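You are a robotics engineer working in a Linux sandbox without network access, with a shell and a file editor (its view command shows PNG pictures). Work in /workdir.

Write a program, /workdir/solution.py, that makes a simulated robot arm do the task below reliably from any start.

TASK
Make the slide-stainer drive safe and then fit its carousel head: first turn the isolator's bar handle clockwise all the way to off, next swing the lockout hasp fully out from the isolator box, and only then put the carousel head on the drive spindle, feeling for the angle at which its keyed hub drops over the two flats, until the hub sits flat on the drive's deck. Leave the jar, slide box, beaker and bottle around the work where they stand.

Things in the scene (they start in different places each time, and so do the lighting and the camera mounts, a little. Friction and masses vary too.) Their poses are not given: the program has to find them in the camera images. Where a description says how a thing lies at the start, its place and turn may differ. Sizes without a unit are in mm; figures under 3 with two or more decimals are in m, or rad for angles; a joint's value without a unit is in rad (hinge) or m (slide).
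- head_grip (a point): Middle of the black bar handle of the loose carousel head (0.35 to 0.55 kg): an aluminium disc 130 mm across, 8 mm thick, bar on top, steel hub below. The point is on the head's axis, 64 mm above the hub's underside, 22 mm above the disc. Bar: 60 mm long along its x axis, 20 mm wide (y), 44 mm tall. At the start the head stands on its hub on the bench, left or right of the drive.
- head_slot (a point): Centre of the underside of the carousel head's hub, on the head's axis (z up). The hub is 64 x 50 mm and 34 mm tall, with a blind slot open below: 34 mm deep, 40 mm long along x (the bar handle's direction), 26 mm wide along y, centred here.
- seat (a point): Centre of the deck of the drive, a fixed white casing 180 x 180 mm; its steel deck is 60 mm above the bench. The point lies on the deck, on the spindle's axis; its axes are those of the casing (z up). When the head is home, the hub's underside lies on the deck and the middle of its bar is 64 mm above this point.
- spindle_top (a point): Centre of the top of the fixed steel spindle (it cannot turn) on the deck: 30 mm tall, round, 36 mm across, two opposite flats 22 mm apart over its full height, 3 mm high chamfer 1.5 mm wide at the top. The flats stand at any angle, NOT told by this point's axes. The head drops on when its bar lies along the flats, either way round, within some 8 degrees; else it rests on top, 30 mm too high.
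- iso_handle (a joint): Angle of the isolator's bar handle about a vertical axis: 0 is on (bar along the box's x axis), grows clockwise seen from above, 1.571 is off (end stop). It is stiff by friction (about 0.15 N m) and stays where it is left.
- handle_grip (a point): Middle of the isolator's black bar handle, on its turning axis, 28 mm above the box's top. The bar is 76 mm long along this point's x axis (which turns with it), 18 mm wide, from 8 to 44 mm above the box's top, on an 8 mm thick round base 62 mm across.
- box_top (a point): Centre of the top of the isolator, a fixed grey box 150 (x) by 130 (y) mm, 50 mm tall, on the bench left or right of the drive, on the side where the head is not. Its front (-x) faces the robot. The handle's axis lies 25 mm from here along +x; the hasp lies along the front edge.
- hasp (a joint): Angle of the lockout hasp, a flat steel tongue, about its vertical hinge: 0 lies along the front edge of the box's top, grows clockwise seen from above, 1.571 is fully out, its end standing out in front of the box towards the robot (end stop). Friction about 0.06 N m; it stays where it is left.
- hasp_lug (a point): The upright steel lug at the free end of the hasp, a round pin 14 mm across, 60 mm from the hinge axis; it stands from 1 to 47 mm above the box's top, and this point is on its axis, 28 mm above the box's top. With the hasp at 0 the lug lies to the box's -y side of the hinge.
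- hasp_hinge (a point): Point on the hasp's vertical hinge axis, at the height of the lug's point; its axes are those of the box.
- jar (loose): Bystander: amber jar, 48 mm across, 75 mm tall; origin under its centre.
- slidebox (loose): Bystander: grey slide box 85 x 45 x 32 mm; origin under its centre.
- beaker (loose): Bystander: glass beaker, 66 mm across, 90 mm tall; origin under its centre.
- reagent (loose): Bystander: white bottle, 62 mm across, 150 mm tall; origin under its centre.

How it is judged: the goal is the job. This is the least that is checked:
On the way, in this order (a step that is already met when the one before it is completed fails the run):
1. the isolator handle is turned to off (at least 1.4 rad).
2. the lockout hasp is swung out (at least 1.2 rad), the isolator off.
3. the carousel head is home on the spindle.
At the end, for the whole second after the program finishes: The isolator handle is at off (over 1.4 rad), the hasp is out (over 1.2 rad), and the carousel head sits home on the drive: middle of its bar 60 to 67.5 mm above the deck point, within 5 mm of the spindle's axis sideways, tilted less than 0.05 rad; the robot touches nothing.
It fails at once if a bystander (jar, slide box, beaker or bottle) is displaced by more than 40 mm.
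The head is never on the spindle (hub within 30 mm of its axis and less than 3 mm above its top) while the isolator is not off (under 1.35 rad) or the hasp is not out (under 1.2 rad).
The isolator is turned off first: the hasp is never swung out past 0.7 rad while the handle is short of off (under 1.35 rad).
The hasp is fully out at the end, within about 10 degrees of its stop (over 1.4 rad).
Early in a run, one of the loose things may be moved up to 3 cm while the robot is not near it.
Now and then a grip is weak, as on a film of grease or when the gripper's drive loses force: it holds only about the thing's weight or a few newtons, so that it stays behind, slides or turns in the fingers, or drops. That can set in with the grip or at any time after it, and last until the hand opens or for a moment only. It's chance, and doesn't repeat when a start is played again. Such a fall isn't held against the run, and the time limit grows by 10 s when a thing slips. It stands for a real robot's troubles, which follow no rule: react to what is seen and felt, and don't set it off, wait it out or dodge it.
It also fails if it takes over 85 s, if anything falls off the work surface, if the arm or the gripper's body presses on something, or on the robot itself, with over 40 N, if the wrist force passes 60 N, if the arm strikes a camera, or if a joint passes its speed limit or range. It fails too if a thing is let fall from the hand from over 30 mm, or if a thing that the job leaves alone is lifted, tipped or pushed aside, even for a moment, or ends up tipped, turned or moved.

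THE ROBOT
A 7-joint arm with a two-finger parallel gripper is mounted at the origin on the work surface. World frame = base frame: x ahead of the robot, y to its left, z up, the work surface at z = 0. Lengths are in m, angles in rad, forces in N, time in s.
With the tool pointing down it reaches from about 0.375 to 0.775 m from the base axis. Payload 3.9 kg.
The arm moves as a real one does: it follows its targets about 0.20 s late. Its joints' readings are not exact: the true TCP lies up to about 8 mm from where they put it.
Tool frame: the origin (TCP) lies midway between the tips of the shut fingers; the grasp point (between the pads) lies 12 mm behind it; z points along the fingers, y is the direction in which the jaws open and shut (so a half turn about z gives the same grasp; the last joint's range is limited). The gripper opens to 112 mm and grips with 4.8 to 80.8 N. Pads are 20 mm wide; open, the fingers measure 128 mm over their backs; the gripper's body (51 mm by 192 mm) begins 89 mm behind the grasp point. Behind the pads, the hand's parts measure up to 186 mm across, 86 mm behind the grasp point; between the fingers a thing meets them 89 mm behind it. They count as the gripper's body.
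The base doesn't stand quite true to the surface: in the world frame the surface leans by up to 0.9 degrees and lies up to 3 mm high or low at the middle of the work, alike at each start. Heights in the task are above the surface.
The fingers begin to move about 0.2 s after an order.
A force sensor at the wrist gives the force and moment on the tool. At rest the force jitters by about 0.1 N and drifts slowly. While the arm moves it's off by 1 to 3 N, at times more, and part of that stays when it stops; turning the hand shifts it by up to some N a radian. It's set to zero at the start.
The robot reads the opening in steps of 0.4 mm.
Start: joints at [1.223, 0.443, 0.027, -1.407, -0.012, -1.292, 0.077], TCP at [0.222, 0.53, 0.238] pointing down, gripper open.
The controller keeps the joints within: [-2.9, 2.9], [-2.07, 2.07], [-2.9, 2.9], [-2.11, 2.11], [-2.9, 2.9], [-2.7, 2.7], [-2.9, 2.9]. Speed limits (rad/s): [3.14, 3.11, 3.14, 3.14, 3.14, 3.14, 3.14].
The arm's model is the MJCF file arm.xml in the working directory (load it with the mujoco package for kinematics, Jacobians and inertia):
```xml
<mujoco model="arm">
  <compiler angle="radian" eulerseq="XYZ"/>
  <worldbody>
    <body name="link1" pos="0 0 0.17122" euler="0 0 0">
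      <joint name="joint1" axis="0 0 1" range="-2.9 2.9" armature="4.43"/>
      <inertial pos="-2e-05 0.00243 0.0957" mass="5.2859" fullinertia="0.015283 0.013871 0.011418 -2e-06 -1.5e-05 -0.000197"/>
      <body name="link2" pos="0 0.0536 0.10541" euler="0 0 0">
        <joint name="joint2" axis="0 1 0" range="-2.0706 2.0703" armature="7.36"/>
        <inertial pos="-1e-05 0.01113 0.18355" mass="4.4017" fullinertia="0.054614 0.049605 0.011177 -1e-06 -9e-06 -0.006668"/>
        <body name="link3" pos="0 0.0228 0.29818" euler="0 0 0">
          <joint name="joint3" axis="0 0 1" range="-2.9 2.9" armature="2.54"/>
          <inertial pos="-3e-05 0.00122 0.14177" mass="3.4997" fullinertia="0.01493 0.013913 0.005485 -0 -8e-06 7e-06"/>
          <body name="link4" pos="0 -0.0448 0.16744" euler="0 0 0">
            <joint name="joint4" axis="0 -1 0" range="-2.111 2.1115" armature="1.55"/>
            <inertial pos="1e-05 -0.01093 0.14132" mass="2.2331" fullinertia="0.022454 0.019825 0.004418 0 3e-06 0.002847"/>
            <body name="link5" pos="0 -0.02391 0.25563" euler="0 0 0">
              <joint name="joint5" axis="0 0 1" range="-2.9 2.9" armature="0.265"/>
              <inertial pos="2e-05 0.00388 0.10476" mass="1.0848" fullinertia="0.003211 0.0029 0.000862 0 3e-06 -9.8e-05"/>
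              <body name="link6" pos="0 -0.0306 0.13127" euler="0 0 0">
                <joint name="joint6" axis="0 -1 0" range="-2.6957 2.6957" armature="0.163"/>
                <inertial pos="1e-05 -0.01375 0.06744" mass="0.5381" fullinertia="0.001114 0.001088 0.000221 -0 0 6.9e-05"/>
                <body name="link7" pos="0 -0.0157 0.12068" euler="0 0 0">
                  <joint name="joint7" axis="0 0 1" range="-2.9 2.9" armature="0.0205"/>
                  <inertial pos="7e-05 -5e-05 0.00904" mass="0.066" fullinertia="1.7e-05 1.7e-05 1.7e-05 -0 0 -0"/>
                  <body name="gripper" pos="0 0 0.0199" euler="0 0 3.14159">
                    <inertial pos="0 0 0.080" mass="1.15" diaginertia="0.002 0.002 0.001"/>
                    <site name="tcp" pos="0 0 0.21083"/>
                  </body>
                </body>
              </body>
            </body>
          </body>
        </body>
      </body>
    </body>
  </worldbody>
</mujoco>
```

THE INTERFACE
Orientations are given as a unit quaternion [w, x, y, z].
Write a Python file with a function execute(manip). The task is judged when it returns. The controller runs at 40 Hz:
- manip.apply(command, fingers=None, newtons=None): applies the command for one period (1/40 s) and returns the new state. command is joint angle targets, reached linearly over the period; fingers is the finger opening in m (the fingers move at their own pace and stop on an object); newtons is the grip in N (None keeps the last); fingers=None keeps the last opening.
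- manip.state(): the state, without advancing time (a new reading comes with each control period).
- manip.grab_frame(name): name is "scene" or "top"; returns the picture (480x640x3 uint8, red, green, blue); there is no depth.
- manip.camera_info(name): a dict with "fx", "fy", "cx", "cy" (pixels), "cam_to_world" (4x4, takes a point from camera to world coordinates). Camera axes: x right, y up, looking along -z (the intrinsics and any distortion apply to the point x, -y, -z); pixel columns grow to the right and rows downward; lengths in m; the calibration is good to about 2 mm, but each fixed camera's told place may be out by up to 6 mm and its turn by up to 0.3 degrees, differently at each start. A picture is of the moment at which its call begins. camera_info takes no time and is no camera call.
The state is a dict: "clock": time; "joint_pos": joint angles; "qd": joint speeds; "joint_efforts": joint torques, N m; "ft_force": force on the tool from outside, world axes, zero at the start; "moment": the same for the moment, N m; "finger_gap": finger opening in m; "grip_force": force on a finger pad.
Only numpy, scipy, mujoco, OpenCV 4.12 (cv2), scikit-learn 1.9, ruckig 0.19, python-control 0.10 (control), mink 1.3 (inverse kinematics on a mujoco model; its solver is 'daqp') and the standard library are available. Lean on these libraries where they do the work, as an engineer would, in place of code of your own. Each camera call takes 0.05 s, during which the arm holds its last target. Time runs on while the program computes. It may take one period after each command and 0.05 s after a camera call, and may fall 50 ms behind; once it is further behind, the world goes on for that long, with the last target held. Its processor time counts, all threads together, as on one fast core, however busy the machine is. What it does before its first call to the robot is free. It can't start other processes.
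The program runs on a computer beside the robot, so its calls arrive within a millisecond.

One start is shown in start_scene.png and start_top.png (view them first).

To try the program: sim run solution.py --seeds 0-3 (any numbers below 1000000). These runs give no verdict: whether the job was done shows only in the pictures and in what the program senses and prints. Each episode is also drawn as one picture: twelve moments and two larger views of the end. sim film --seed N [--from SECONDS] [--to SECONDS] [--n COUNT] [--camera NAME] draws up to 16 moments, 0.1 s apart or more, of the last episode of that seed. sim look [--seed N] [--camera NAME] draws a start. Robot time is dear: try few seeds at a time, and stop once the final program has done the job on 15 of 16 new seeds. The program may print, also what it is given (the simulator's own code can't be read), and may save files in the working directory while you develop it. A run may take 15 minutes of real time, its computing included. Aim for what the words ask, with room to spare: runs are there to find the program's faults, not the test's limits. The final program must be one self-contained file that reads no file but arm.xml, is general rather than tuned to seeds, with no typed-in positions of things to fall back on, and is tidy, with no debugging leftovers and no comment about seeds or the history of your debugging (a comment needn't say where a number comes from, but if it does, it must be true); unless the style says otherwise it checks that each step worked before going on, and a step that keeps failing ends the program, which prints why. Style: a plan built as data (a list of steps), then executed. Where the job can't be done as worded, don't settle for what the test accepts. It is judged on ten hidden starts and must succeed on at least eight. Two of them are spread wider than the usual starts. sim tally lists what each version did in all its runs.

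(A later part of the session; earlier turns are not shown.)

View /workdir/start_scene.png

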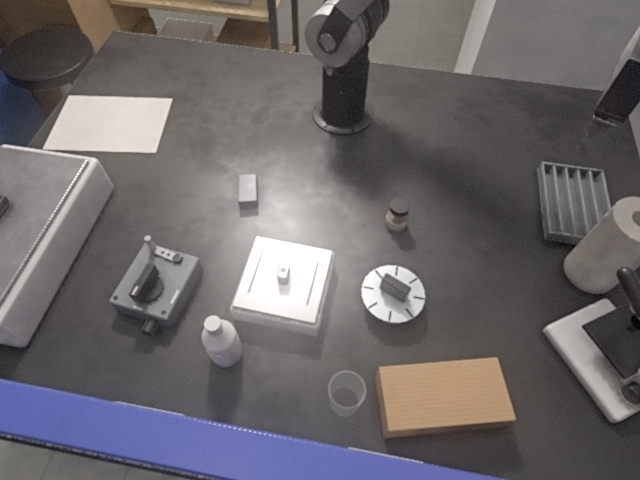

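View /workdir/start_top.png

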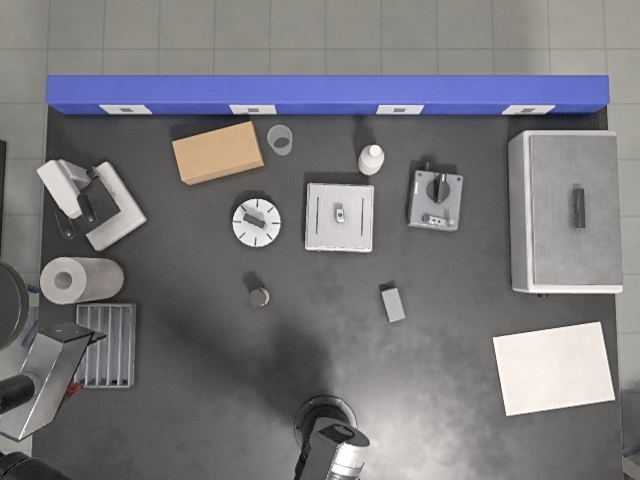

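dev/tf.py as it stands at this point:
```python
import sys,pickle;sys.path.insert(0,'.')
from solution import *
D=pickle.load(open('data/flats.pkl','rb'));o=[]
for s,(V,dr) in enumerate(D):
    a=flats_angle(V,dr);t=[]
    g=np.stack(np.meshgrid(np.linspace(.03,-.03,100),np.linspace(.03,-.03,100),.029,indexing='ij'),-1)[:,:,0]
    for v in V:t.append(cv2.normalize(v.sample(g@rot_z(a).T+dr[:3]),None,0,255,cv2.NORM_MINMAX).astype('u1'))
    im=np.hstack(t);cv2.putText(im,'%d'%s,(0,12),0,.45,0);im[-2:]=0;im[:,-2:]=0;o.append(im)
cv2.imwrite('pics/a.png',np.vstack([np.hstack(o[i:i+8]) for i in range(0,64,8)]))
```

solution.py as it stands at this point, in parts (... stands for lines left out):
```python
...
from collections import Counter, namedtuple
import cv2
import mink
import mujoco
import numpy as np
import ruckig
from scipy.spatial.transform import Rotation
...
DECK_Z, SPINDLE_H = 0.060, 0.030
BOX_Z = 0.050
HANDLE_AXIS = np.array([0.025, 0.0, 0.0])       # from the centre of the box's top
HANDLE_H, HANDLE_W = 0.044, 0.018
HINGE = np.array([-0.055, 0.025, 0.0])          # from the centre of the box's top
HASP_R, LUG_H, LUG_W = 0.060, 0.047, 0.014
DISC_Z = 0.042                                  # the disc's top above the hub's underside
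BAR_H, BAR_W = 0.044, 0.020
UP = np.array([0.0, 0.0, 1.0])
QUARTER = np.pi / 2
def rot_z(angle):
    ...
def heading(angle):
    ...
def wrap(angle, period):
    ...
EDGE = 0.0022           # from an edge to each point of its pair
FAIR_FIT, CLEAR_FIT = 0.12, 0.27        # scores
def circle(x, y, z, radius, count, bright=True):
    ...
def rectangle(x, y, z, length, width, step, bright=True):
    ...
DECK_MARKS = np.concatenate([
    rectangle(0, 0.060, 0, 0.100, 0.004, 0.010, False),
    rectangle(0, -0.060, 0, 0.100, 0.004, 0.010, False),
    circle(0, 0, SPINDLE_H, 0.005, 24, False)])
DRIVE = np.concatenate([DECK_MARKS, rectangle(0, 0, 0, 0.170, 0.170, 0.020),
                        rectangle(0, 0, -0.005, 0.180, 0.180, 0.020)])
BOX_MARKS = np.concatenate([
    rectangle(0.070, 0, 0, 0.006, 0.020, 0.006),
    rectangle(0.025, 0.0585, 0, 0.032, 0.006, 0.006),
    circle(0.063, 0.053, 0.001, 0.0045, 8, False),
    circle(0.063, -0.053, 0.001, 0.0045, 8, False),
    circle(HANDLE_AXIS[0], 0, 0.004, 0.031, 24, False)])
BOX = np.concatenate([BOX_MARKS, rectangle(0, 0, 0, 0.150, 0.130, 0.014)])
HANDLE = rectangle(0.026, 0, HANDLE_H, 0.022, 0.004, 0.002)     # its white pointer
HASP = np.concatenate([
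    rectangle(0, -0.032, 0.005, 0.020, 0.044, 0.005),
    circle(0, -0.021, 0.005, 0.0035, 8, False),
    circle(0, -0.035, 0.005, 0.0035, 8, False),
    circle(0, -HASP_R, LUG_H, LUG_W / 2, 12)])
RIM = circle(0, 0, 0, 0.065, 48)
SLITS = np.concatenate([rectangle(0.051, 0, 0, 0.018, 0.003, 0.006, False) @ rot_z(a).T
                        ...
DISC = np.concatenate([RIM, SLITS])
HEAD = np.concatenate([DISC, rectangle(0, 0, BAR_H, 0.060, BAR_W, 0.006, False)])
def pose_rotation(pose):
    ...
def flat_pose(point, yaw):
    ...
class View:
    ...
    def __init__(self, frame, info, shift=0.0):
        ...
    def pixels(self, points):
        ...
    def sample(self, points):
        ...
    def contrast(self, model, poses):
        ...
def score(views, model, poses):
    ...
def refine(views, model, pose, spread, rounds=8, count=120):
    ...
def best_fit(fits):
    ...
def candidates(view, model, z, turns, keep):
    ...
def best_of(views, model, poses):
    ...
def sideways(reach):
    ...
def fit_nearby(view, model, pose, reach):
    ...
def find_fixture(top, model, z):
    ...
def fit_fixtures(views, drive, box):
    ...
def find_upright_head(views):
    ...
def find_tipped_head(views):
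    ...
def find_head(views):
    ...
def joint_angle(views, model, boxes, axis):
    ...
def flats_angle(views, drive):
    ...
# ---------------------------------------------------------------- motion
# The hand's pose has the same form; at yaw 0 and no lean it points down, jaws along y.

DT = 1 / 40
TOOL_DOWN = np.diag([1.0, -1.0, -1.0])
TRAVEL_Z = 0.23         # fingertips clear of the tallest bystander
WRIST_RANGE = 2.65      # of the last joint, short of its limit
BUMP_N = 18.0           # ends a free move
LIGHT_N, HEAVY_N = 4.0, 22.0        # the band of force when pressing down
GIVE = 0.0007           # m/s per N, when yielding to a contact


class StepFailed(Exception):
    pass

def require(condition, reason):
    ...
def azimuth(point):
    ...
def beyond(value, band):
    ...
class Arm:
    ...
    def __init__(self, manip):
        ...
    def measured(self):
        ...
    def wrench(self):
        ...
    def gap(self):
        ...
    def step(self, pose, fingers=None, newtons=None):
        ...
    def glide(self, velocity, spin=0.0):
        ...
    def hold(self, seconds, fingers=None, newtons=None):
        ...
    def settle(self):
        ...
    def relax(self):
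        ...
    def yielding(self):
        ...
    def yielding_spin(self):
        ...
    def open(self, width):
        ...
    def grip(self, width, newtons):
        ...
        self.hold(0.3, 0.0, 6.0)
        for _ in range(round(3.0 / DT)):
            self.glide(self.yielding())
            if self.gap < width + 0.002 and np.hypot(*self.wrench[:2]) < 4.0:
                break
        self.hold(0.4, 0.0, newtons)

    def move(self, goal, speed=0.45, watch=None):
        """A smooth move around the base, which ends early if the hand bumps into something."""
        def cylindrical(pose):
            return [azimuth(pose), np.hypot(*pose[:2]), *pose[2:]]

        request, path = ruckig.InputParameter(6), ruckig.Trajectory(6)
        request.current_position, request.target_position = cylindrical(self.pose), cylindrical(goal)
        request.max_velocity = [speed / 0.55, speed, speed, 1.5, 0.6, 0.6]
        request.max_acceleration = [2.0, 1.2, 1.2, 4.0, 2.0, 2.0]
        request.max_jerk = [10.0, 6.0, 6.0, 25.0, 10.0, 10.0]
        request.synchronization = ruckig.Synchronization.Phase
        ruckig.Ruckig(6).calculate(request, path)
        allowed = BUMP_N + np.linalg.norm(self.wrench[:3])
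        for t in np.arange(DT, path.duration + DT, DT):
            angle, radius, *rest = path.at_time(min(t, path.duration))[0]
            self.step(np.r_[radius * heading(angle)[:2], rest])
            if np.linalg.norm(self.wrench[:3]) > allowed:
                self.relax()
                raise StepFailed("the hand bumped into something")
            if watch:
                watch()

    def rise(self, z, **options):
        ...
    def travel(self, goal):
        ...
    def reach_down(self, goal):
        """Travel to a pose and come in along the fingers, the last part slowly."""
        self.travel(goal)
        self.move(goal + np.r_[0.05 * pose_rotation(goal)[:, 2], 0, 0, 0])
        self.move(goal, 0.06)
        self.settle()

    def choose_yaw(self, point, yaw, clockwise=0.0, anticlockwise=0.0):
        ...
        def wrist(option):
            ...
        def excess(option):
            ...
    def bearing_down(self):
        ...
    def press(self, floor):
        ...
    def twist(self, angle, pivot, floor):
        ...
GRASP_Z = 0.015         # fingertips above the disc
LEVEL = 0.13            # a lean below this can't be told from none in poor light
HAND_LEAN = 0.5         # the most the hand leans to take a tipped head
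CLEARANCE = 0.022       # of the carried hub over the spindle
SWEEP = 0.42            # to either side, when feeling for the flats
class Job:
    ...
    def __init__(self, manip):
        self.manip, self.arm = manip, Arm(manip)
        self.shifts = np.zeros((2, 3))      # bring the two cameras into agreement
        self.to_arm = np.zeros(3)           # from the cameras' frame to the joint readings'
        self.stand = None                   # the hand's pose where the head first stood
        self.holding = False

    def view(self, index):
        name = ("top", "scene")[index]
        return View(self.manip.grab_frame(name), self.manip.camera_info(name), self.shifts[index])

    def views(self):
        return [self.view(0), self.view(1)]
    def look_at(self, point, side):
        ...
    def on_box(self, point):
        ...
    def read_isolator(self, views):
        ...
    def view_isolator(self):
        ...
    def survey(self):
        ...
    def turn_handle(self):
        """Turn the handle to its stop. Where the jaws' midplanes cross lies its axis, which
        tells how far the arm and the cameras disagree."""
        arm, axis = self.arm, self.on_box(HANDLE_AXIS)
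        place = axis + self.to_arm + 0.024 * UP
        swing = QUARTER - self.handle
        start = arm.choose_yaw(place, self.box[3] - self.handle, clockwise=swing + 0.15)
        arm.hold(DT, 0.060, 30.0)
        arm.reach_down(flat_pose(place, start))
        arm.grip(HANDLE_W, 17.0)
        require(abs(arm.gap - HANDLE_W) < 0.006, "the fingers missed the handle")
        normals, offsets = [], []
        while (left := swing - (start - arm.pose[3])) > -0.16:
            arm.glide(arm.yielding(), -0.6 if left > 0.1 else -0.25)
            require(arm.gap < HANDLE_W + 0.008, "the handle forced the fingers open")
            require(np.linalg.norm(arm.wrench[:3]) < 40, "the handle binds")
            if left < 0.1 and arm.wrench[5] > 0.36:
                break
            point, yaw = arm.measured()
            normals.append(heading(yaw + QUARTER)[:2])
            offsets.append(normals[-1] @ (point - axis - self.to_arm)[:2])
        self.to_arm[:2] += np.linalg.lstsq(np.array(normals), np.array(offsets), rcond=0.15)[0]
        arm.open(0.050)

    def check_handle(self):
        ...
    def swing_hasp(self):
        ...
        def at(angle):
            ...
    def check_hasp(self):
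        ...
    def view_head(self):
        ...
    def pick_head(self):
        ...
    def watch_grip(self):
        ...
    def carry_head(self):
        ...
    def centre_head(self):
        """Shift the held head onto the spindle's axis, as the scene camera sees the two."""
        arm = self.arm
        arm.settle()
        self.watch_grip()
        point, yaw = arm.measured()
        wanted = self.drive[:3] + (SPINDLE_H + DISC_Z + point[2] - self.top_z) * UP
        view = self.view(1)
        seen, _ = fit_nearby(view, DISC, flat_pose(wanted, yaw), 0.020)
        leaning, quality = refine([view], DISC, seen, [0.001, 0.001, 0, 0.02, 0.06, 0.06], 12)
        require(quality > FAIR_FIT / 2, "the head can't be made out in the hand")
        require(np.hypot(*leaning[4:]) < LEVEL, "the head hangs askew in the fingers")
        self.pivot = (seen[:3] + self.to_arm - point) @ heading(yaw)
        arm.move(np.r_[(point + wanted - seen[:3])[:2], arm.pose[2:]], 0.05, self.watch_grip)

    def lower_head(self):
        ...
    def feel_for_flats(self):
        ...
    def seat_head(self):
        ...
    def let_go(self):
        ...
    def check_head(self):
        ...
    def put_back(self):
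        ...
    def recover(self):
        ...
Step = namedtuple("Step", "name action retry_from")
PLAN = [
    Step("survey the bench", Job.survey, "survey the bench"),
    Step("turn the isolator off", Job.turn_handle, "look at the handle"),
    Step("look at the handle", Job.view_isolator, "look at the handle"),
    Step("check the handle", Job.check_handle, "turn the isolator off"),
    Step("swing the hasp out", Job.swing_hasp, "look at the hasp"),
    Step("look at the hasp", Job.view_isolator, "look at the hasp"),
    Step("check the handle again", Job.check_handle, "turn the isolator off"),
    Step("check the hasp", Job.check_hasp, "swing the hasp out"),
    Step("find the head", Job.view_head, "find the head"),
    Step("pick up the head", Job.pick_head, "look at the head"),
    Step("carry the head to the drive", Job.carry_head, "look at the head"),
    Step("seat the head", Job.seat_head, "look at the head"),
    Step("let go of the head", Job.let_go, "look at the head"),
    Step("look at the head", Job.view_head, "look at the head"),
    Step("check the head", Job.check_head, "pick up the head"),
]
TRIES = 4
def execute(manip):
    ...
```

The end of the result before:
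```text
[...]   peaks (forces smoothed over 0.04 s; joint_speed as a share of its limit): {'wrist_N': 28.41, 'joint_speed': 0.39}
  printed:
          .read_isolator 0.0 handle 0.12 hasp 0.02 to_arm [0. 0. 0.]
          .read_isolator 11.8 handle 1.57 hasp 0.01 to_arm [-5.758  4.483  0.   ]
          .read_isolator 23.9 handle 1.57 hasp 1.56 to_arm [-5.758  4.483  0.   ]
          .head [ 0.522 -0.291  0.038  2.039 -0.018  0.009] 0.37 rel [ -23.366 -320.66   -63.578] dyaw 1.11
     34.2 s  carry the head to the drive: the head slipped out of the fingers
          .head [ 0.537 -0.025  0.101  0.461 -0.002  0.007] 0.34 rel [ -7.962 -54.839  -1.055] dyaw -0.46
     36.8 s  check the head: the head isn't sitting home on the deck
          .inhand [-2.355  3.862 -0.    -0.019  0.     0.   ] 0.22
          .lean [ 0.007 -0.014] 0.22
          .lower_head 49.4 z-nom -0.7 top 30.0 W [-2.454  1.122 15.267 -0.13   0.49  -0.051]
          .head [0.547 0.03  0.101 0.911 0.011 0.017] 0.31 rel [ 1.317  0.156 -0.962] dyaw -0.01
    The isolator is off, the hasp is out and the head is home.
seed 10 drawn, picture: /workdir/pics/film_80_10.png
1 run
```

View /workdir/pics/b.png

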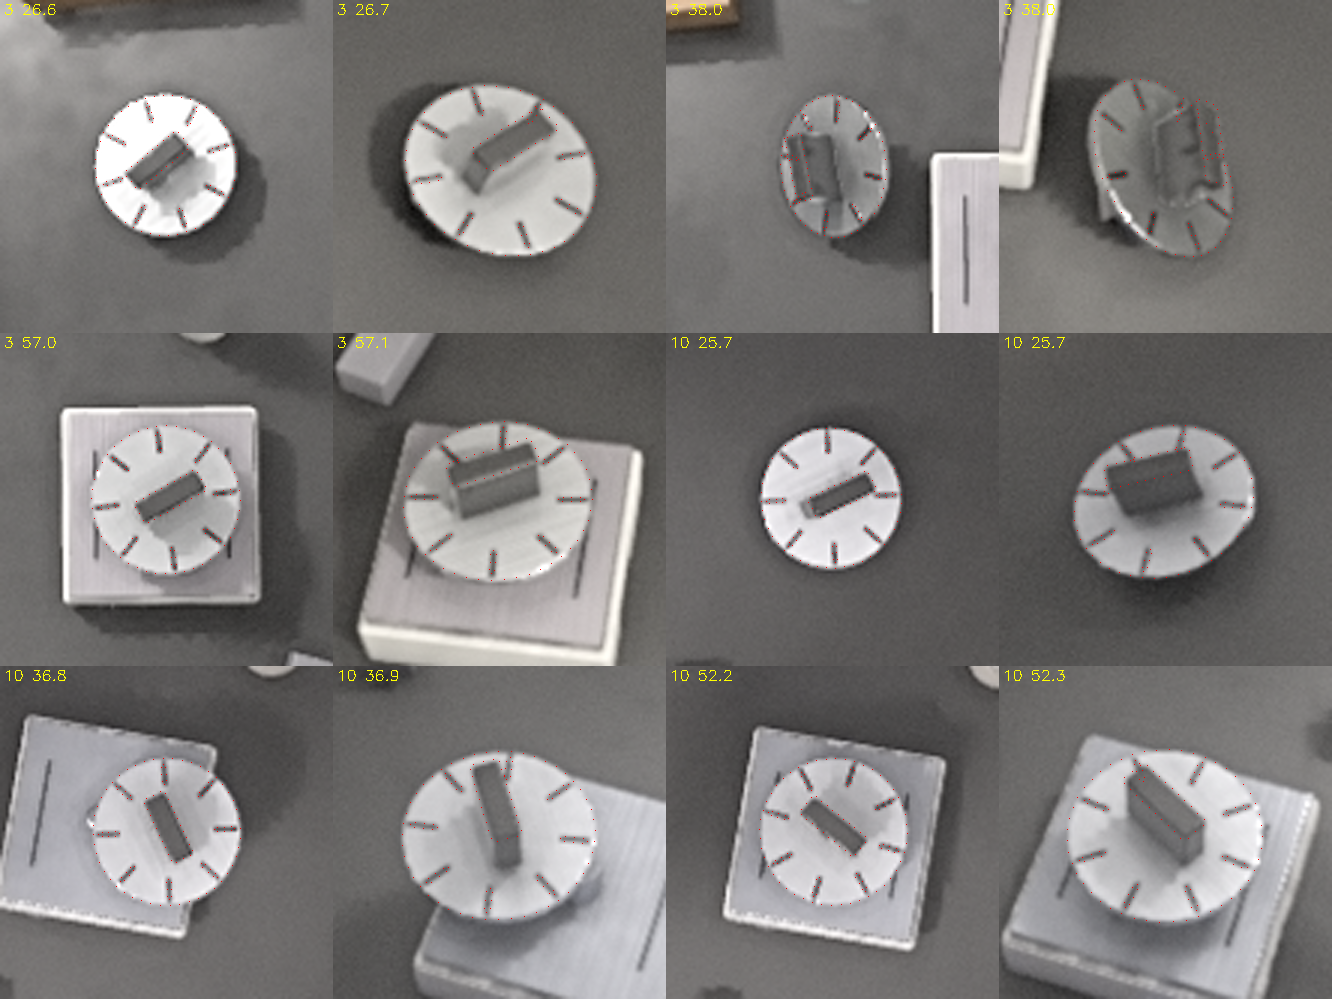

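```bash
cd /workdir; python - <<'E'
s=open('solution.py').read()
def rep(a,b):
    global s
    assert s.count(a)==1,a
    s=s.replace(a,b)
rep('''        normals, offsets = [], []
''','')
rep('''            point, yaw = arm.measured()
            normals.append(heading(yaw + QUARTER)[:2])
            offsets.append(normals[-1] @ (point - axis - self.to_arm)[:2])
        self.to_arm[:2] += np.linalg.lstsq(np.array(normals), np.array(offsets), rcond=0.15)[0]
''','''            if arm.gap < HANDLE_W + 0.002:
                point, yaw = arm.measured()
                normal = heading(yaw + QUARTER)
                self.midplanes = np.vstack([self.midplanes, [*normal, normal @ (point - axis)]])
''')
rep('''        """Turn the handle to its stop. Where the jaws' midplanes cross lies its axis, which
        tells how far the arm and the cameras disagree."""''','''        """Grip the handle and turn it to its stop, noting the jaws' midplane on the way."""''')
rep('''        self.to_arm = np.zeros(3)           # from the cameras' frame to the joint readings'
''','''        self.midplanes = np.zeros((1, 4))   # of the jaws on the handle: normal, offset from its axis
''')
rep('''    def view(self, index):''','''    @property
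    def to_arm(self):
        """From the cameras' frame to that of the joint readings: the jaws' midplanes cross on
        the handle's axis, so they tell where the arm has the axis that the cameras saw."""
        return np.linalg.lstsq(self.midplanes[:, :3], self.midplanes[:, 3], rcond=0.15)[0]

    def view(self, index):''')
rep("BUMP_N = 18.0           # ends a free move\n","")
rep("def move(self, goal, speed=0.45, watch=None):","def move(self, goal, speed=0.45, watch=None, bump=18.0):")
rep("which ends early if the hand bumps into something.","which ends early on meeting `bump` newtons.")
rep("BUMP_N +","bump +")
rep("goal + np.r_[0.05 * pose","goal + np.r_[0.04 * pose")
rep("self.move(goal, 0.06)","self.move(goal, 0.025, bump=8.0)")
open('solution.py','w').write(s)
E
cat > dev/clear.py <<'E'
import sys,pickle;sys.path.insert(0,'.')
from solution import *
D=pickle.load(open('data/flats.pkl','rb'));R=[]
M=np.concatenate([circle(0,0,.15,.016,12),circle(0,0,.1,.031,24),circle(0,0,.05,.031,12)])
for s,(V,dr) in enumerate(D):
    P=np.array([[x,y,0,0,0,0] for x in np.arange(.66,.85,.003) for y in np.arange(-.25,0.02,.003)])
    b=best_of(V,M,P);h=find_upright_head(V)[0];t=np.linspace(0,1,50)
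    a=azimuth(h)+t*(azimuth(dr)-azimuth(h));r=np.hypot(*h[:2])+t*(np.hypot(*dr[:2])-np.hypot(*h[:2]))
    R.append([s,*b[:2],np.hypot(r*np.cos(a)-b[0],r*np.sin(a)-b[1]).min(),np.hypot(*(h-b)[:2]),np.hypot(*(dr-b)[:2])])
R=np.array(R);np.set_printoptions(precision=3,suppress=True);print(R.min(0),R.max(0));print(R[np.argsort(R[:,3])[:6]])
E
python dev/clear.py; python -m pyflakes solution.py 2>&1|head -3; awk 'length>105' solution.py; cat solution.py | sed -n '225,600p'
```

```text
[ 0.     0.687 -0.196  0.11   0.165  0.167] [63.     0.801 -0.073  0.416  0.656  0.416]
[[26.     0.711 -0.169  0.11   0.177  0.231]
 [15.     0.717 -0.157  0.133  0.186  0.232]
 [47.     0.723 -0.121  0.142  0.337  0.278]
 [13.     0.726 -0.136  0.149  0.245  0.199]
 [ 4.     0.765 -0.103  0.152  0.165  0.255]
 [62.     0.729 -0.109  0.153  0.278  0.237]]
        sank = any(self.arm.twist(angle, self.pivot, self.top_z - 0.004) for angle in (SWEEP, -2 * SWEEP))
    """The same for a head that leans: its rim in the top view, then depth and lean from both."""
    leans = np.array([lean * heading(way)[:2] for lean in np.arange(0.15, 1.0, 0.15)
                      for way in np.arange(0, 2 * np.pi, np.pi / 8)])
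    turns = [(0, *lean * heading(way)[:2]) for lean in (0.35, 0.6, 0.8)
             for way in np.arange(0, np.pi, np.pi / 6)]
    fits = []
    for pose in candidates(views[0], RIM, DECK_Z, turns, 5):
        ray = (views[0].origin - pose[:3]) / (views[0].origin[2] - pose[2])
        pose = best_of(views, RIM, [[*pose[:3] + rise * ray, 0, *lean]
                                    for rise in np.arange(-0.03, 0.075, 0.005) for lean in leans])
        pose, _ = refine(views, RIM, pose, [0.002, 0.002, 0.003, 0, 0.08, 0.08])
        pose = best_of(views, HEAD, [pose + [0, 0, 0, yaw, 0, 0] for yaw in np.arange(0, np.pi, 0.04)])
        fits.append(refine(views, HEAD, pose, [0.001, 0.001, 0.002, 0.03, 0.04, 0.04]))
    return best_fit(fits)


def find_head(views):
    upright = find_upright_head(views)
    return upright if upright[1] > CLEAR_FIT else best_fit([upright, find_tipped_head(views)])


def joint_angle(views, model, boxes, axis):
    """Clockwise angle of a part that turns about `axis` on the isolator, and the fit's score."""
    angles = np.arange(-0.2, 1.8, 0.01)
    scores = np.zeros(len(angles))
    for view, box in zip(views, boxes):
        poses = np.tile(flat_pose(box[:3] + rot_z(box[3]) @ axis, box[3]), (len(angles), 1))
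        poses[:, 3] -= angles
        scores += score([view], model, poses) / len(views)
    return angles[scores.argmax()], scores.max()


def flats_angle(views, drive):
    """Direction of the spindle's flats. Seen from above, its top is brighter than what lies
    around it; in either view the flats also show long straight edges, dark or bright."""
    angles = np.radians(np.arange(180))
    poses = np.tile(drive, (len(angles), 1))
    poses[:, 3] = angles
    total = np.zeros(len(angles))
    for side in (-1, 1):
        end = np.array([[side * (0.018 + d) * heading(a) + (SPINDLE_H - 0.003) * UP
                         for d in (-EDGE, EDGE)] for a in np.linspace(-0.55, 0.55, 9)])
        edges = [np.array([[[x, side * (y + d), z] for d in (-EDGE, EDGE)]
                           for x in np.linspace(-0.012, 0.012, 9)])
                 for y, z in ((0.0095, SPINDLE_H), (0.011, SPINDLE_H - 0.003), (0.011, 0.0))]
        total += views[0].contrast(end, poses).mean(1) + views[0].contrast(edges[0], poses).mean(1)
        for contrast in (view.contrast(edge, poses) for view in views for edge in edges):
            total += np.maximum(np.abs(contrast.mean(1)) - 0.5 * contrast.std(1), 0)
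    return angles[total.argmax()]


# ---------------------------------------------------------------- motion
# The hand's pose has the same form; at yaw 0 and no lean it points down, jaws along y.

DT = 1 / 40
TOOL_DOWN = np.diag([1.0, -1.0, -1.0])
TRAVEL_Z = 0.23         # fingertips clear of the tallest bystander
WRIST_RANGE = 2.65      # of the last joint, short of its limit
LIGHT_N, HEAVY_N = 4.0, 22.0        # the band of force when pressing down
GIVE = 0.0007           # m/s per N, when yielding to a contact


class StepFailed(Exception):
    pass


def require(condition, reason):
    if not condition:
        raise StepFailed(reason)


def azimuth(point):
    return np.arctan2(point[1], point[0])


def beyond(value, band):
    return value - np.clip(value, -band, band)


class Arm:
    """Cartesian commands and wrist force readings; `pose` is the pose last commanded."""

    def __init__(self, manip):
        self.manip = manip
        self.model = mujoco.MjModel.from_xml_path("arm.xml")
        self.target, self.actual = mink.Configuration(self.model), mink.Configuration(self.model)
        self.reach = mink.FrameTask("tcp", "site", position_cost=1.0, orientation_cost=0.3)
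        self.elbow = mink.PostureTask(self.model, cost=[0, 0, 0.02, 0, 0, 0, 0])
        self.elbow.set_target(np.zeros(7))
        self.limits = [mink.ConfigurationLimit(self.model),
                       mink.VelocityLimit(self.model, {f"joint{i}": 1.2 for i in range(1, 8)})]
        self.state = manip.state()
        self.target.update(self.state["joint_pos"])
        self.pose = flat_pose(*self.measured())
        self.zero = np.zeros(6)

    def measured(self):
        """The TCP's place and yaw by the joint readings."""
        self.actual.update(self.state["joint_pos"])
        frame = self.actual.get_transform_frame_to_world("tcp", "site").as_matrix()
        return frame[:3, 3], azimuth(frame[:3, 0])

    @property
    def wrench(self):
        return np.r_[self.state["ft_force"], self.state["moment"]] - self.zero

    @property
    def gap(self):
        return self.state["finger_gap"]

    def step(self, pose, fingers=None, newtons=None):
        turn = mink.SO3.from_matrix(pose_rotation(pose) @ TOOL_DOWN)
        self.reach.set_target(mink.SE3.from_rotation_and_translation(turn, pose[:3]))
        for _ in range(2):
            speed = mink.solve_ik(self.target, [self.reach, self.elbow], DT, "daqp",
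                                  damping=1e-6, limits=self.limits)
            self.target.integrate_inplace(speed, DT)
        self.pose = pose.copy()
        self.state = self.manip.apply(self.target.q, fingers, newtons)

    def glide(self, velocity, spin=0.0):
        self.step(self.pose + np.r_[velocity, spin, 0, 0] * DT)

    def hold(self, seconds, fingers=None, newtons=None):
        for _ in range(round(seconds / DT)):
            self.step(self.pose, fingers, newtons)

    def settle(self):
        """Let the arm come to rest, and take the wrist's reading there as zero."""
        self.hold(0.3)
        readings = []
        for _ in range(6):
            self.hold(DT)
            readings.append(self.wrench)
        self.zero = self.zero + np.mean(readings, 0)

    def relax(self):
        """Bring the command back to where the arm is, which takes the load off a contact."""
        self.step(np.r_[self.measured()[0], self.pose[3:]])

    def yielding(self):
        """The velocity that gives way to the contact force, less so vertically."""
        return np.clip(GIVE * beyond(self.wrench[:3], 1.5) * [1, 1, 0.4], -0.02, 0.02)

    def yielding_spin(self):
        return np.clip(0.8 * beyond(self.wrench[5], 0.06), -0.5, 0.5)

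    def open(self, width):
        self.hold(DT, width)
        for _ in range(60):
            if abs(self.gap - width) < 0.004:
                break
            self.hold(DT)

    def grip(self, width, newtons):
        """Shut the fingers softly, give way until the hand is centred, then grip firmly."""
        self.hold(0.3, 0.0, 6.0)
        for _ in range(round(3.0 / DT)):
            self.glide(self.yielding())
            if self.gap < width + 0.002 and np.hypot(*self.wrench[:2]) < 4.0:
                break
        self.hold(0.4, 0.0, newtons)

    def move(self, goal, speed=0.45, watch=None, bump=18.0):
        """A smooth move around the base, which ends early on meeting `bump` newtons."""
        def cylindrical(pose):
            return [azimuth(pose), np.hypot(*pose[:2]), *pose[2:]]

        request, path = ruckig.InputParameter(6), ruckig.Trajectory(6)
        request.current_position, request.target_position = cylindrical(self.pose), cylindrical(goal)
        request.max_velocity = [speed / 0.55, speed, speed, 1.5, 0.6, 0.6]
        request.max_acceleration = [2.0, 1.2, 1.2, 4.0, 2.0, 2.0]
        request.max_jerk = [10.0, 6.0, 6.0, 25.0, 10.0, 10.0]
        request.synchronization = ruckig.Synchronization.Phase
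        ruckig.Ruckig(6).calculate(request, path)
        allowed = bump + np.linalg.norm(self.wrench[:3])
        for t in np.arange(DT, path.duration + DT, DT):
            angle, radius, *rest = path.at_time(min(t, path.duration))[0]
            self.step(np.r_[radius * heading(angle)[:2], rest])
            if np.linalg.norm(self.wrench[:3]) > allowed:
                self.relax()
                raise StepFailed("the hand bumped into something")
            if watch:
                watch()

    def rise(self, z, **options):
        if self.pose[2] < z:
            self.move(np.r_[self.pose[:2], z, self.pose[3:]], **options)

    def travel(self, goal):
        """Go to travel height over a pose."""
        self.rise(TRAVEL_Z - 0.05)
        self.move(flat_pose([*goal[:2], TRAVEL_Z], goal[3]))

    def reach_down(self, goal):
        """Travel to a pose and come in along the fingers, the last part slowly."""
        self.travel(goal)
        self.move(goal + np.r_[0.04 * pose_rotation(goal)[:, 2], 0, 0, 0])
        self.move(goal, 0.025, bump=8.0)
        self.settle()

    def choose_yaw(self, point, yaw, clockwise=0.0, anticlockwise=0.0):
        """The equivalent of `yaw` at `point` that is quickest to reach and leaves room to turn."""
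        def wrist(option):
            return azimuth(point) - option

        def excess(option):
            return max(wrist(option) + clockwise, anticlockwise - wrist(option), WRIST_RANGE)

        options = wrap(yaw, np.pi) + np.pi * np.arange(-1, 2)
        return min(options, key=lambda option: (excess(option), abs(option - self.pose[3])))

    def bearing_down(self):
        """The velocity that keeps the hand pressed on what is below it and gives way sideways.
        The band of force is wide because the joints stick, which makes a tight loop hunt."""
        force = self.wrench[2]
        rise = -0.011 if force < LIGHT_N else GIVE * max(force - HEAVY_N, 0.0)
        return np.r_[self.yielding()[:2], rise]

    def press(self, floor):
        """Go down until something carries the hand."""
        loaded = 0
        while self.pose[2] > floor and loaded < 12:
            self.glide(self.bearing_down(), self.yielding_spin())
            loaded = loaded + 1 if self.wrench[2] > LIGHT_N else 0

    def twist(self, angle, pivot, floor):
        """Turn by `angle` while pressing down, about an axis `pivot` along the hand's x.

        The turning waits while nothing carries the hand. True if it sinks to `floor`."""
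        goal = self.pose[3] + angle
        for _ in range(round((abs(angle) / 0.35 + 2.5) / DT)):
            carried = self.wrench[2] > LIGHT_N
            spin = self.yielding_spin() + np.sign(angle) * 0.35 * carried
            self.glide(self.bearing_down() - spin * pivot * heading(self.pose[3] + QUARTER), spin)
            if self.measured()[0][2] < floor:
                return True
            if carried and (goal - self.pose[3]) * angle < 0:
                break
        return False


# ---------------------------------------------------------------- the job

GRASP_Z = 0.015         # fingertips above the disc
LEVEL = 0.13            # a lean below this can't be told from none in poor light
HAND_LEAN = 0.5         # the most the hand leans to take a tipped head
CLEARANCE = 0.022       # of the carried hub over the spindle
SWEEP = 0.42            # to either side, when feeling for the flats


class Job:
    """The steps, and what they have learnt. Poses of things are in the cameras' common frame."""

    def __init__(self, manip):
        self.manip, self.arm = manip, Arm(manip)
        self.shifts = np.zeros((2, 3))      # bring the two cameras into agreement
        self.midplanes = np.zeros((1, 4))   # of the jaws on the handle: normal, offset from its axis
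        self.stand = None                   # the hand's pose where the head first stood
        self.holding = False

    @property
    def to_arm(self):
        """From the cameras' frame to that of the joint readings: the jaws' midplanes cross on
        the handle's axis, so they tell where the arm has the axis that the cameras saw."""
        return np.linalg.lstsq(self.midplanes[:, :3], self.midplanes[:, 3], rcond=0.15)[0]

    def view(self, index):
        name = ("top", "scene")[index]
        return View(self.manip.grab_frame(name), self.manip.camera_info(name), self.shifts[index])

    def views(self):
        return [self.view(0), self.view(1)]

    def look_at(self, point, side):
        """Both cameras' views, with the arm swung to one side of a point."""
        place = 0.48 * heading(np.clip(azimuth(point) + side * 0.65, -1.1, 1.1))
        wrist = np.clip(azimuth(self.arm.pose) - self.arm.pose[3], -2.0, 2.0)
        self.arm.travel(flat_pose(place, azimuth(place) - wrist))
        self.arm.hold(0.15)
        return self.views()

    def on_box(self, point):
        return self.box[:3] + rot_z(self.box[3]) @ point

    def read_isolator(self, views):
        """Update the handle's and the hasp's angle."""
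        self.handle, handle_score = joint_angle(views, HANDLE, self.box_seen, HANDLE_AXIS)
        self.hasp, hasp_score = joint_angle(views, HASP, self.box_seen, HINGE)
        require(min(handle_score, hasp_score) > FAIR_FIT, "the handle or the hasp can't be made out")

    def view_isolator(self):
        self.read_isolator(self.look_at(self.box, -self.box_side))

    def survey(self):
        self.shifts = np.zeros((2, 3))
        views = self.views()
        drive, drive_score = find_fixture(views[0], DRIVE, DECK_Z)
        box, box_score = find_fixture(views[0], BOX, BOX_Z)
        require(drive_score > FAIR_FIT, "the drive can't be found")
        require(box_score > FAIR_FIT, "the isolator can't be found")
        drive, box = fit_fixtures(views, drive, box)
        self.drive, self.box = drive.mean(0), box.mean(0)
        self.shifts = self.drive[:3] - drive[:, :3]
        self.box_seen = box + np.pad(self.shifts, ((0, 0), (0, 3)))
        self.box_side = np.sign(azimuth(self.box) - azimuth(self.drive))
        views = self.views()
        self.flats = flats_angle(views, self.drive)
        self.read_isolator(views)

    def turn_handle(self):
        """Grip the handle and turn it to its stop, noting the jaws' midplane on the way."""
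        arm, axis = self.arm, self.on_box(HANDLE_AXIS)
        place = axis + self.to_arm + 0.024 * UP
        swing = QUARTER - self.handle
        start = arm.choose_yaw(place, self.box[3] - self.handle, clockwise=swing + 0.15)
        arm.hold(DT, 0.060, 30.0)
        arm.reach_down(flat_pose(place, start))
        arm.grip(HANDLE_W, 17.0)
        require(abs(arm.gap - HANDLE_W) < 0.006, "the fingers missed the handle")
        while (left := swing - (start - arm.pose[3])) > -0.16:
            arm.glide(arm.yielding(), -0.6 if left > 0.1 else -0.25)
            require(arm.gap < HANDLE_W + 0.008, "the handle forced the fingers open")
            require(np.linalg.norm(arm.wrench[:3]) < 40, "the handle binds")
            if left < 0.1 and arm.wrench[5] > 0.36:
                break
            if arm.gap < HANDLE_W + 0.002:
                point, yaw = arm.measured()
                normal = heading(yaw + QUARTER)
                self.midplanes = np.vstack([self.midplanes, [*normal, normal @ (point - axis)]])
        arm.open(0.050)

    def check_handle(self):
        require(self.handle > 1.46, f"the handle stands at {self.handle:.2f} rad, short of off")

    def swing_hasp(self):
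        """Take the lug loosely between the pads and lead it round the hinge to its stop."""
        arm, hinge = self.arm, self.on_box(HINGE) + self.to_arm + 0.028 * UP
        outward = self.box[3] - QUARTER
        yaw = self.hasp + arm.choose_yaw(hinge, outward - self.hasp, clockwise=1.75 - self.hasp)

        def at(angle):
            return flat_pose(hinge + HASP_R * heading(outward - angle), yaw - angle)

        angle = self.hasp
        arm.hold(DT, 0.044, 30.0)
        arm.reach_down(at(angle))
        arm.hold(0.5, LUG_W + 0.003, 25.0)
        while angle < QUARTER + 0.18:
            angle += (0.7 if angle < 1.35 else 0.2) * DT
            arm.step(at(angle))
            resistance = arm.wrench[:3] @ heading(outward - angle + QUARTER)
            if resistance > (6.0 if angle > 1.45 else 15.0):
                arm.relax()
                break
        arm.open(0.036)

    def check_hasp(self):
        require(self.hasp > 1.46, f"the hasp stands at {self.hasp:.2f} rad, short of its stop")

    def view_head(self):
        self.head, quality = find_head(self.look_at(self.drive, self.box_side))
        require(quality > FAIR_FIT, "the head can't be found")

    def pick_head(self):
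        arm, lean = self.arm, np.hypot(*self.head[4:])
        require(lean < 1.1, "the head lies on its side")
        grasp = self.head.copy()
        grasp[:3] += self.to_arm + GRASP_Z * pose_rotation(self.head)[:, 2]
        grasp[4:] *= 0.0 if lean < LEVEL else min(1.0, HAND_LEAN / lean)
        grasp[3] = arm.choose_yaw(grasp, grasp[3], lean, lean)
        if self.stand is None:
            self.stand = grasp
        arm.hold(DT, 0.060, 30.0)
        arm.reach_down(grasp)
        arm.grip(BAR_W, 60.0)
```

```bash
cd /workdir; python - <<'E'
s=open('solution.py').read()
a='''        sank = any(self.arm.twist(angle, self.pivot, self.top_z - 0.004) for angle in (SWEEP, -2 * SWEEP))
'''
assert a in s
s=s.replace(a,'''        floor = self.top_z - 0.004
        sank = any(self.arm.twist(angle, self.pivot, floor) for angle in (SWEEP, -2 * SWEEP))
''')
open('solution.py','w').write(s)
E
sim run solution.py --seeds 1000-1007 > data/f1.log; grep -v ': done' data/f1.log; sed -n 1,20p data/f1.log
```

```text
seed 1000: ran (47.79 s, 0.52 s of it while the program computed)
  peaks (forces smoothed over 0.04 s; joint_speed as a share of its limit): {'wrist_N': 20.95, 'joint_speed': 0.39}
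  printed:
    The isolator is off, the hasp is out and the head is home.
seed 1001: ran (46.33 s, 0.53 s of it while the program computed)
  peaks (forces smoothed over 0.04 s; joint_speed as a share of its limit): {'wrist_N': 23.68, 'joint_speed': 0.31}
  printed:
    The isolator is off, the hasp is out and the head is home.
seed 1002: ran (47.94 s, 0.49 s of it while the program computed)
  peaks (forces smoothed over 0.04 s; joint_speed as a share of its limit): {'wrist_N': 23.72, 'joint_speed': 0.62}
  printed:
    The isolator is off, the hasp is out and the head is home.
seed 1003: ran (46.71 s, 0.63 s of it while the program computed)
  peaks (forces smoothed over 0.04 s; joint_speed as a share of its limit): {'wrist_N': 20.36, 'joint_speed': 0.62}
  printed:
    The isolator is off, the hasp is out and the head is home.
seed 1004: ran (47.51 s, 0.53 s of it while the program computed)
  peaks (forces smoothed over 0.04 s; joint_speed as a share of its limit): {'wrist_N': 28.51, 'joint_speed': 0.58}
  printed:
    The isolator is off, the hasp is out and the head is home.
seed 1005: ran (47.65 s, 0.47 s of it while the program computed)
  peaks (forces smoothed over 0.04 s; joint_speed as a share of its limit): {'wrist_N': 22.31, 'joint_speed': 0.62}
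  printed:
    The isolator is off, the hasp is out and the head is home.
seed 1006: ran (46.1 s, 0.53 s of it while the program computed)
  peaks (forces smoothed over 0.04 s; joint_speed as a share of its limit): {'wrist_N': 19.31, 'joint_speed': 0.4}
  printed:
    The isolator is off, the hasp is out and the head is home.
seed 1007: ran (46.79 s, 0.52 s of it while the program computed)
  peaks (forces smoothed over 0.04 s; joint_speed as a share of its limit): {'wrist_N': 24.01, 'joint_speed': 0.41}
  printed:
    The isolator is off, the hasp is out and the head is home.
seed 1000 drawn, picture: /workdir/pics/film_88_1000.png
seed 1001 drawn, picture: /workdir/pics/film_88_1001.png
seed 1002 drawn, picture: /workdir/pics/film_88_1002.png
seed 1003 drawn, picture: /workdir/pics/film_88_1003.png
seed 1004 drawn, picture: /workdir/pics/film_88_1004.png
seed 1005 drawn, picture: /workdir/pics/film_88_1005.png
seed 1006 drawn, picture: /workdir/pics/film_88_1006.png
seed 1007 drawn, picture: /workdir/pics/film_88_1007.png
8 run
seed 1000: ran (47.79 s, 0.52 s of it while the program computed)
  peaks (forces smoothed over 0.04 s; joint_speed as a share of its limit): {'wrist_N': 20.95, 'joint_speed': 0.39}
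  printed:
      0.0 s  survey the bench: done
     12.2 s  turn the isolator off: done
     14.5 s  look at the handle: done
     14.5 s  check the handle: done
     24.6 s  swing the hasp out: done
     27.2 s  look at the hasp: done
     27.2 s  check the handle again: done
     27.2 s  check the hasp: done
     29.0 s  find the head: done
     35.2 s  pick up the head: done
     37.4 s  carry the head to the drive: done
     43.5 s  seat the head: done
     44.0 s  let go of the head: done
     46.2 s  look at the head: done
     46.2 s  check the head: done
    The isolator is off, the hasp is out and the head is home.
seed 1001: ran (46.33 s, 0.53 s of it while the program computed)
```

```bash
cd /workdir; sim run solution.py --seeds 1008-1015 > data/f2.log; grep -v -e ': done' -e drawn -e printed data/f2.log; sim tally | tail -4
python - <<'E'
import cv2,glob,numpy as np
o=[]
for s in range(1000,1016):
    im=cv2.imread(glob.glob('pics/film_*_%d.png'%s)[0])[675+170:675+400,600+70:600+520];cv2.putText(im,str(s),(3,14),0,.5,(0,255,255));o.append(im)
cv2.imwrite('pics/a.png',np.vstack([np.hstack(o[i:i+4]) for i in range(0,16,4)]))
E
```

View /workdir/pics/a.png

```text
seed 1008: ran (57.79 s, 0.72 s of it while the program computed)
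  peaks (forces smoothed over 0.04 s; joint_speed as a share of its limit): {'wrist_N': 20.58, 'joint_speed': 0.62}
     34.2 s  pick up the head: the grip on the head is weak
     37.9 s  check the head: the head isn't sitting home on the deck
    The isolator is off, the hasp is out and the head is home.
seed 1009: ran (47.05 s, 0.57 s of it while the program computed)
  peaks (forces smoothed over 0.04 s; joint_speed as a share of its limit): {'wrist_N': 18.9, 'joint_speed': 0.62}
    The isolator is off, the hasp is out and the head is home.
seed 1010: ran (46.93 s, 0.92 s of it while the program computed)
  peaks (forces smoothed over 0.04 s; joint_speed as a share of its limit): {'wrist_N': 19.52, 'joint_speed': 0.41}
    The isolator is off, the hasp is out and the head is home.
seed 1011: ran (46.6 s, 0.45 s of it while the program computed)
  peaks (forces smoothed over 0.04 s; joint_speed as a share of its limit): {'wrist_N': 27.67, 'joint_speed': 0.39}
    The isolator is off, the hasp is out and the head is home.
seed 1012: ran (47.59 s, 0.49 s of it while the program computed)
  peaks (forces smoothed over 0.04 s; joint_speed as a share of its limit): {'wrist_N': 27.07, 'joint_speed': 0.5}
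    The isolator is off, the hasp is out and the head is home.
seed 1013: ran (46.69 s, 0.49 s of it while the program computed)
  peaks (forces smoothed over 0.04 s; joint_speed as a share of its limit): {'wrist_N': 18.69, 'joint_speed': 0.62}
    The isolator is off, the hasp is out and the head is home.
seed 1014: ran (47.61 s, 0.66 s of it while the program computed)
  peaks (forces smoothed over 0.04 s; joint_speed as a share of its limit): {'wrist_N': 20.2, 'joint_speed': 0.64}
    The isolator is off, the hasp is out and the head is home.
seed 1015: ran (46.43 s, 0.57 s of it while the program computed)
  peaks (forces smoothed over 0.04 s; joint_speed as a share of its limit): {'wrist_N': 22.09, 'joint_speed': 0.62}
    The isolator is off, the hasp is out and the head is home.
8 run
version 8, dev/logged.py: 1 runs, on seeds 33; peak wrist force 27 N, highest fall 0 mm, largest shift of a thing to be left alone 0 mm
version 9, dev/logged.py: 1 runs, on seeds 3; peak wrist force 18 N, highest fall 32 mm, largest shift of a thing to be left alone 0 mm
version 10, dev/logged.py: 1 runs, on seeds 10; peak wrist force 28 N, highest fall 27 mm, largest shift of a thing to be left alone 6 mm
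version 11, solution.py as it stands: 16 runs, on seeds 1000-1015; peak wrist force 28 N, highest fall 0 mm, largest shift of a thing to be left alone 0 mm
```

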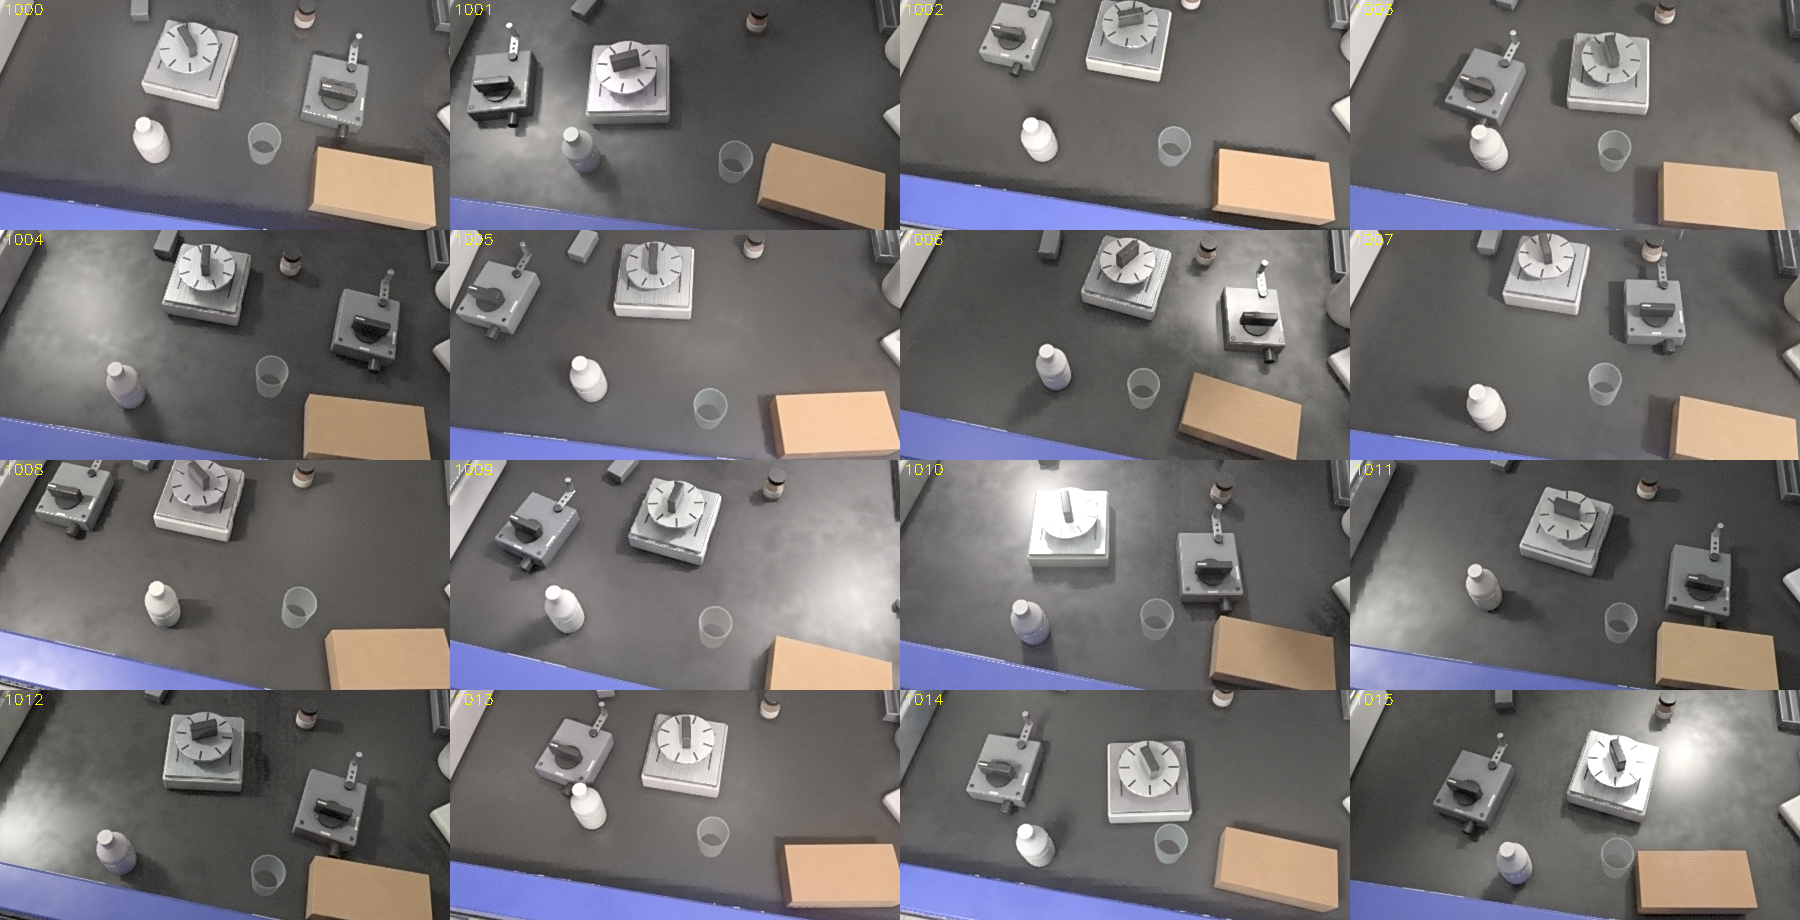

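```bash
cd /workdir; sim tally; python - <<'E'
import pickle,cv2,numpy as np
L=pickle.load(open('data/run010.pkl','rb'));F=[f for f in L['frames'] if f[1]=='top'];print([round(f[0],1) for f in F])
a=F[0][2].astype(int);o=[np.clip(128+2*(f[2].astype(int)-a),0,255).astype('u1')[90:360,100:540] for f in F[2:]]
o=[F[0][2][90:360,100:540,::-1]]+o
while len(o)%3:o.append(o[0]*0)
cv2.imwrite('pics/a.png',cv2.resize(np.vstack([np.hstack(o[i:i+3]) for i in range(0,len(o),3)]),None,fx=1.35,fy=1.35))
E
```

View /workdir/pics/a.png

```text
version 1, dev/grab.py: 2 runs, on seeds 0-1; peak wrist force 0 N, highest fall 0 mm, largest shift of a thing to be left alone 0 mm
version 2, dev/grab.py: 64 runs, on seeds 0-63; peak wrist force 0 N, highest fall 0 mm, largest shift of a thing to be left alone 0 mm
version 3, dev/exp.py: 1 runs, on seeds 1; peak wrist force 24 N, highest fall 0 mm, largest shift of a thing to be left alone 0 mm
version 4, dev/logged.py: 3 runs, on seeds 0-2; peak wrist force 35 N, highest fall 0 mm, largest shift of a thing to be left alone 0 mm
version 5, dev/logged.py: 4 runs, on seeds 4-5,11,18; peak wrist force 32 N, highest fall 0 mm, largest shift of a thing to be left alone 0 mm
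version 6, dev/logged.py: 2 runs, on seeds 35,58; peak wrist force 19 N, highest fall 0 mm, largest shift of a thing to be left alone 0 mm
version 7, dev/logged.py: 1 runs, on seeds 5; peak wrist force 25 N, highest fall 0 mm, largest shift of a thing to be left alone 0 mm
version 8, dev/logged.py: 1 runs, on seeds 33; peak wrist force 27 N, highest fall 0 mm, largest shift of a thing to be left alone 0 mm
version 9, dev/logged.py: 1 runs, on seeds 3; peak wrist force 18 N, highest fall 32 mm, largest shift of a thing to be left alone 0 mm
version 10, dev/logged.py: 1 runs, on seeds 10; peak wrist force 28 N, highest fall 27 mm, largest shift of a thing to be left alone 6 mm
version 11, solution.py as it stands: 16 runs, on seeds 1000-1015; peak wrist force 28 N, highest fall 0 mm, largest shift of a thing to be left alone 0 mm
[0.1, 0.3, 11.9, 24.0, 25.7, 36.8, 52.2]
```

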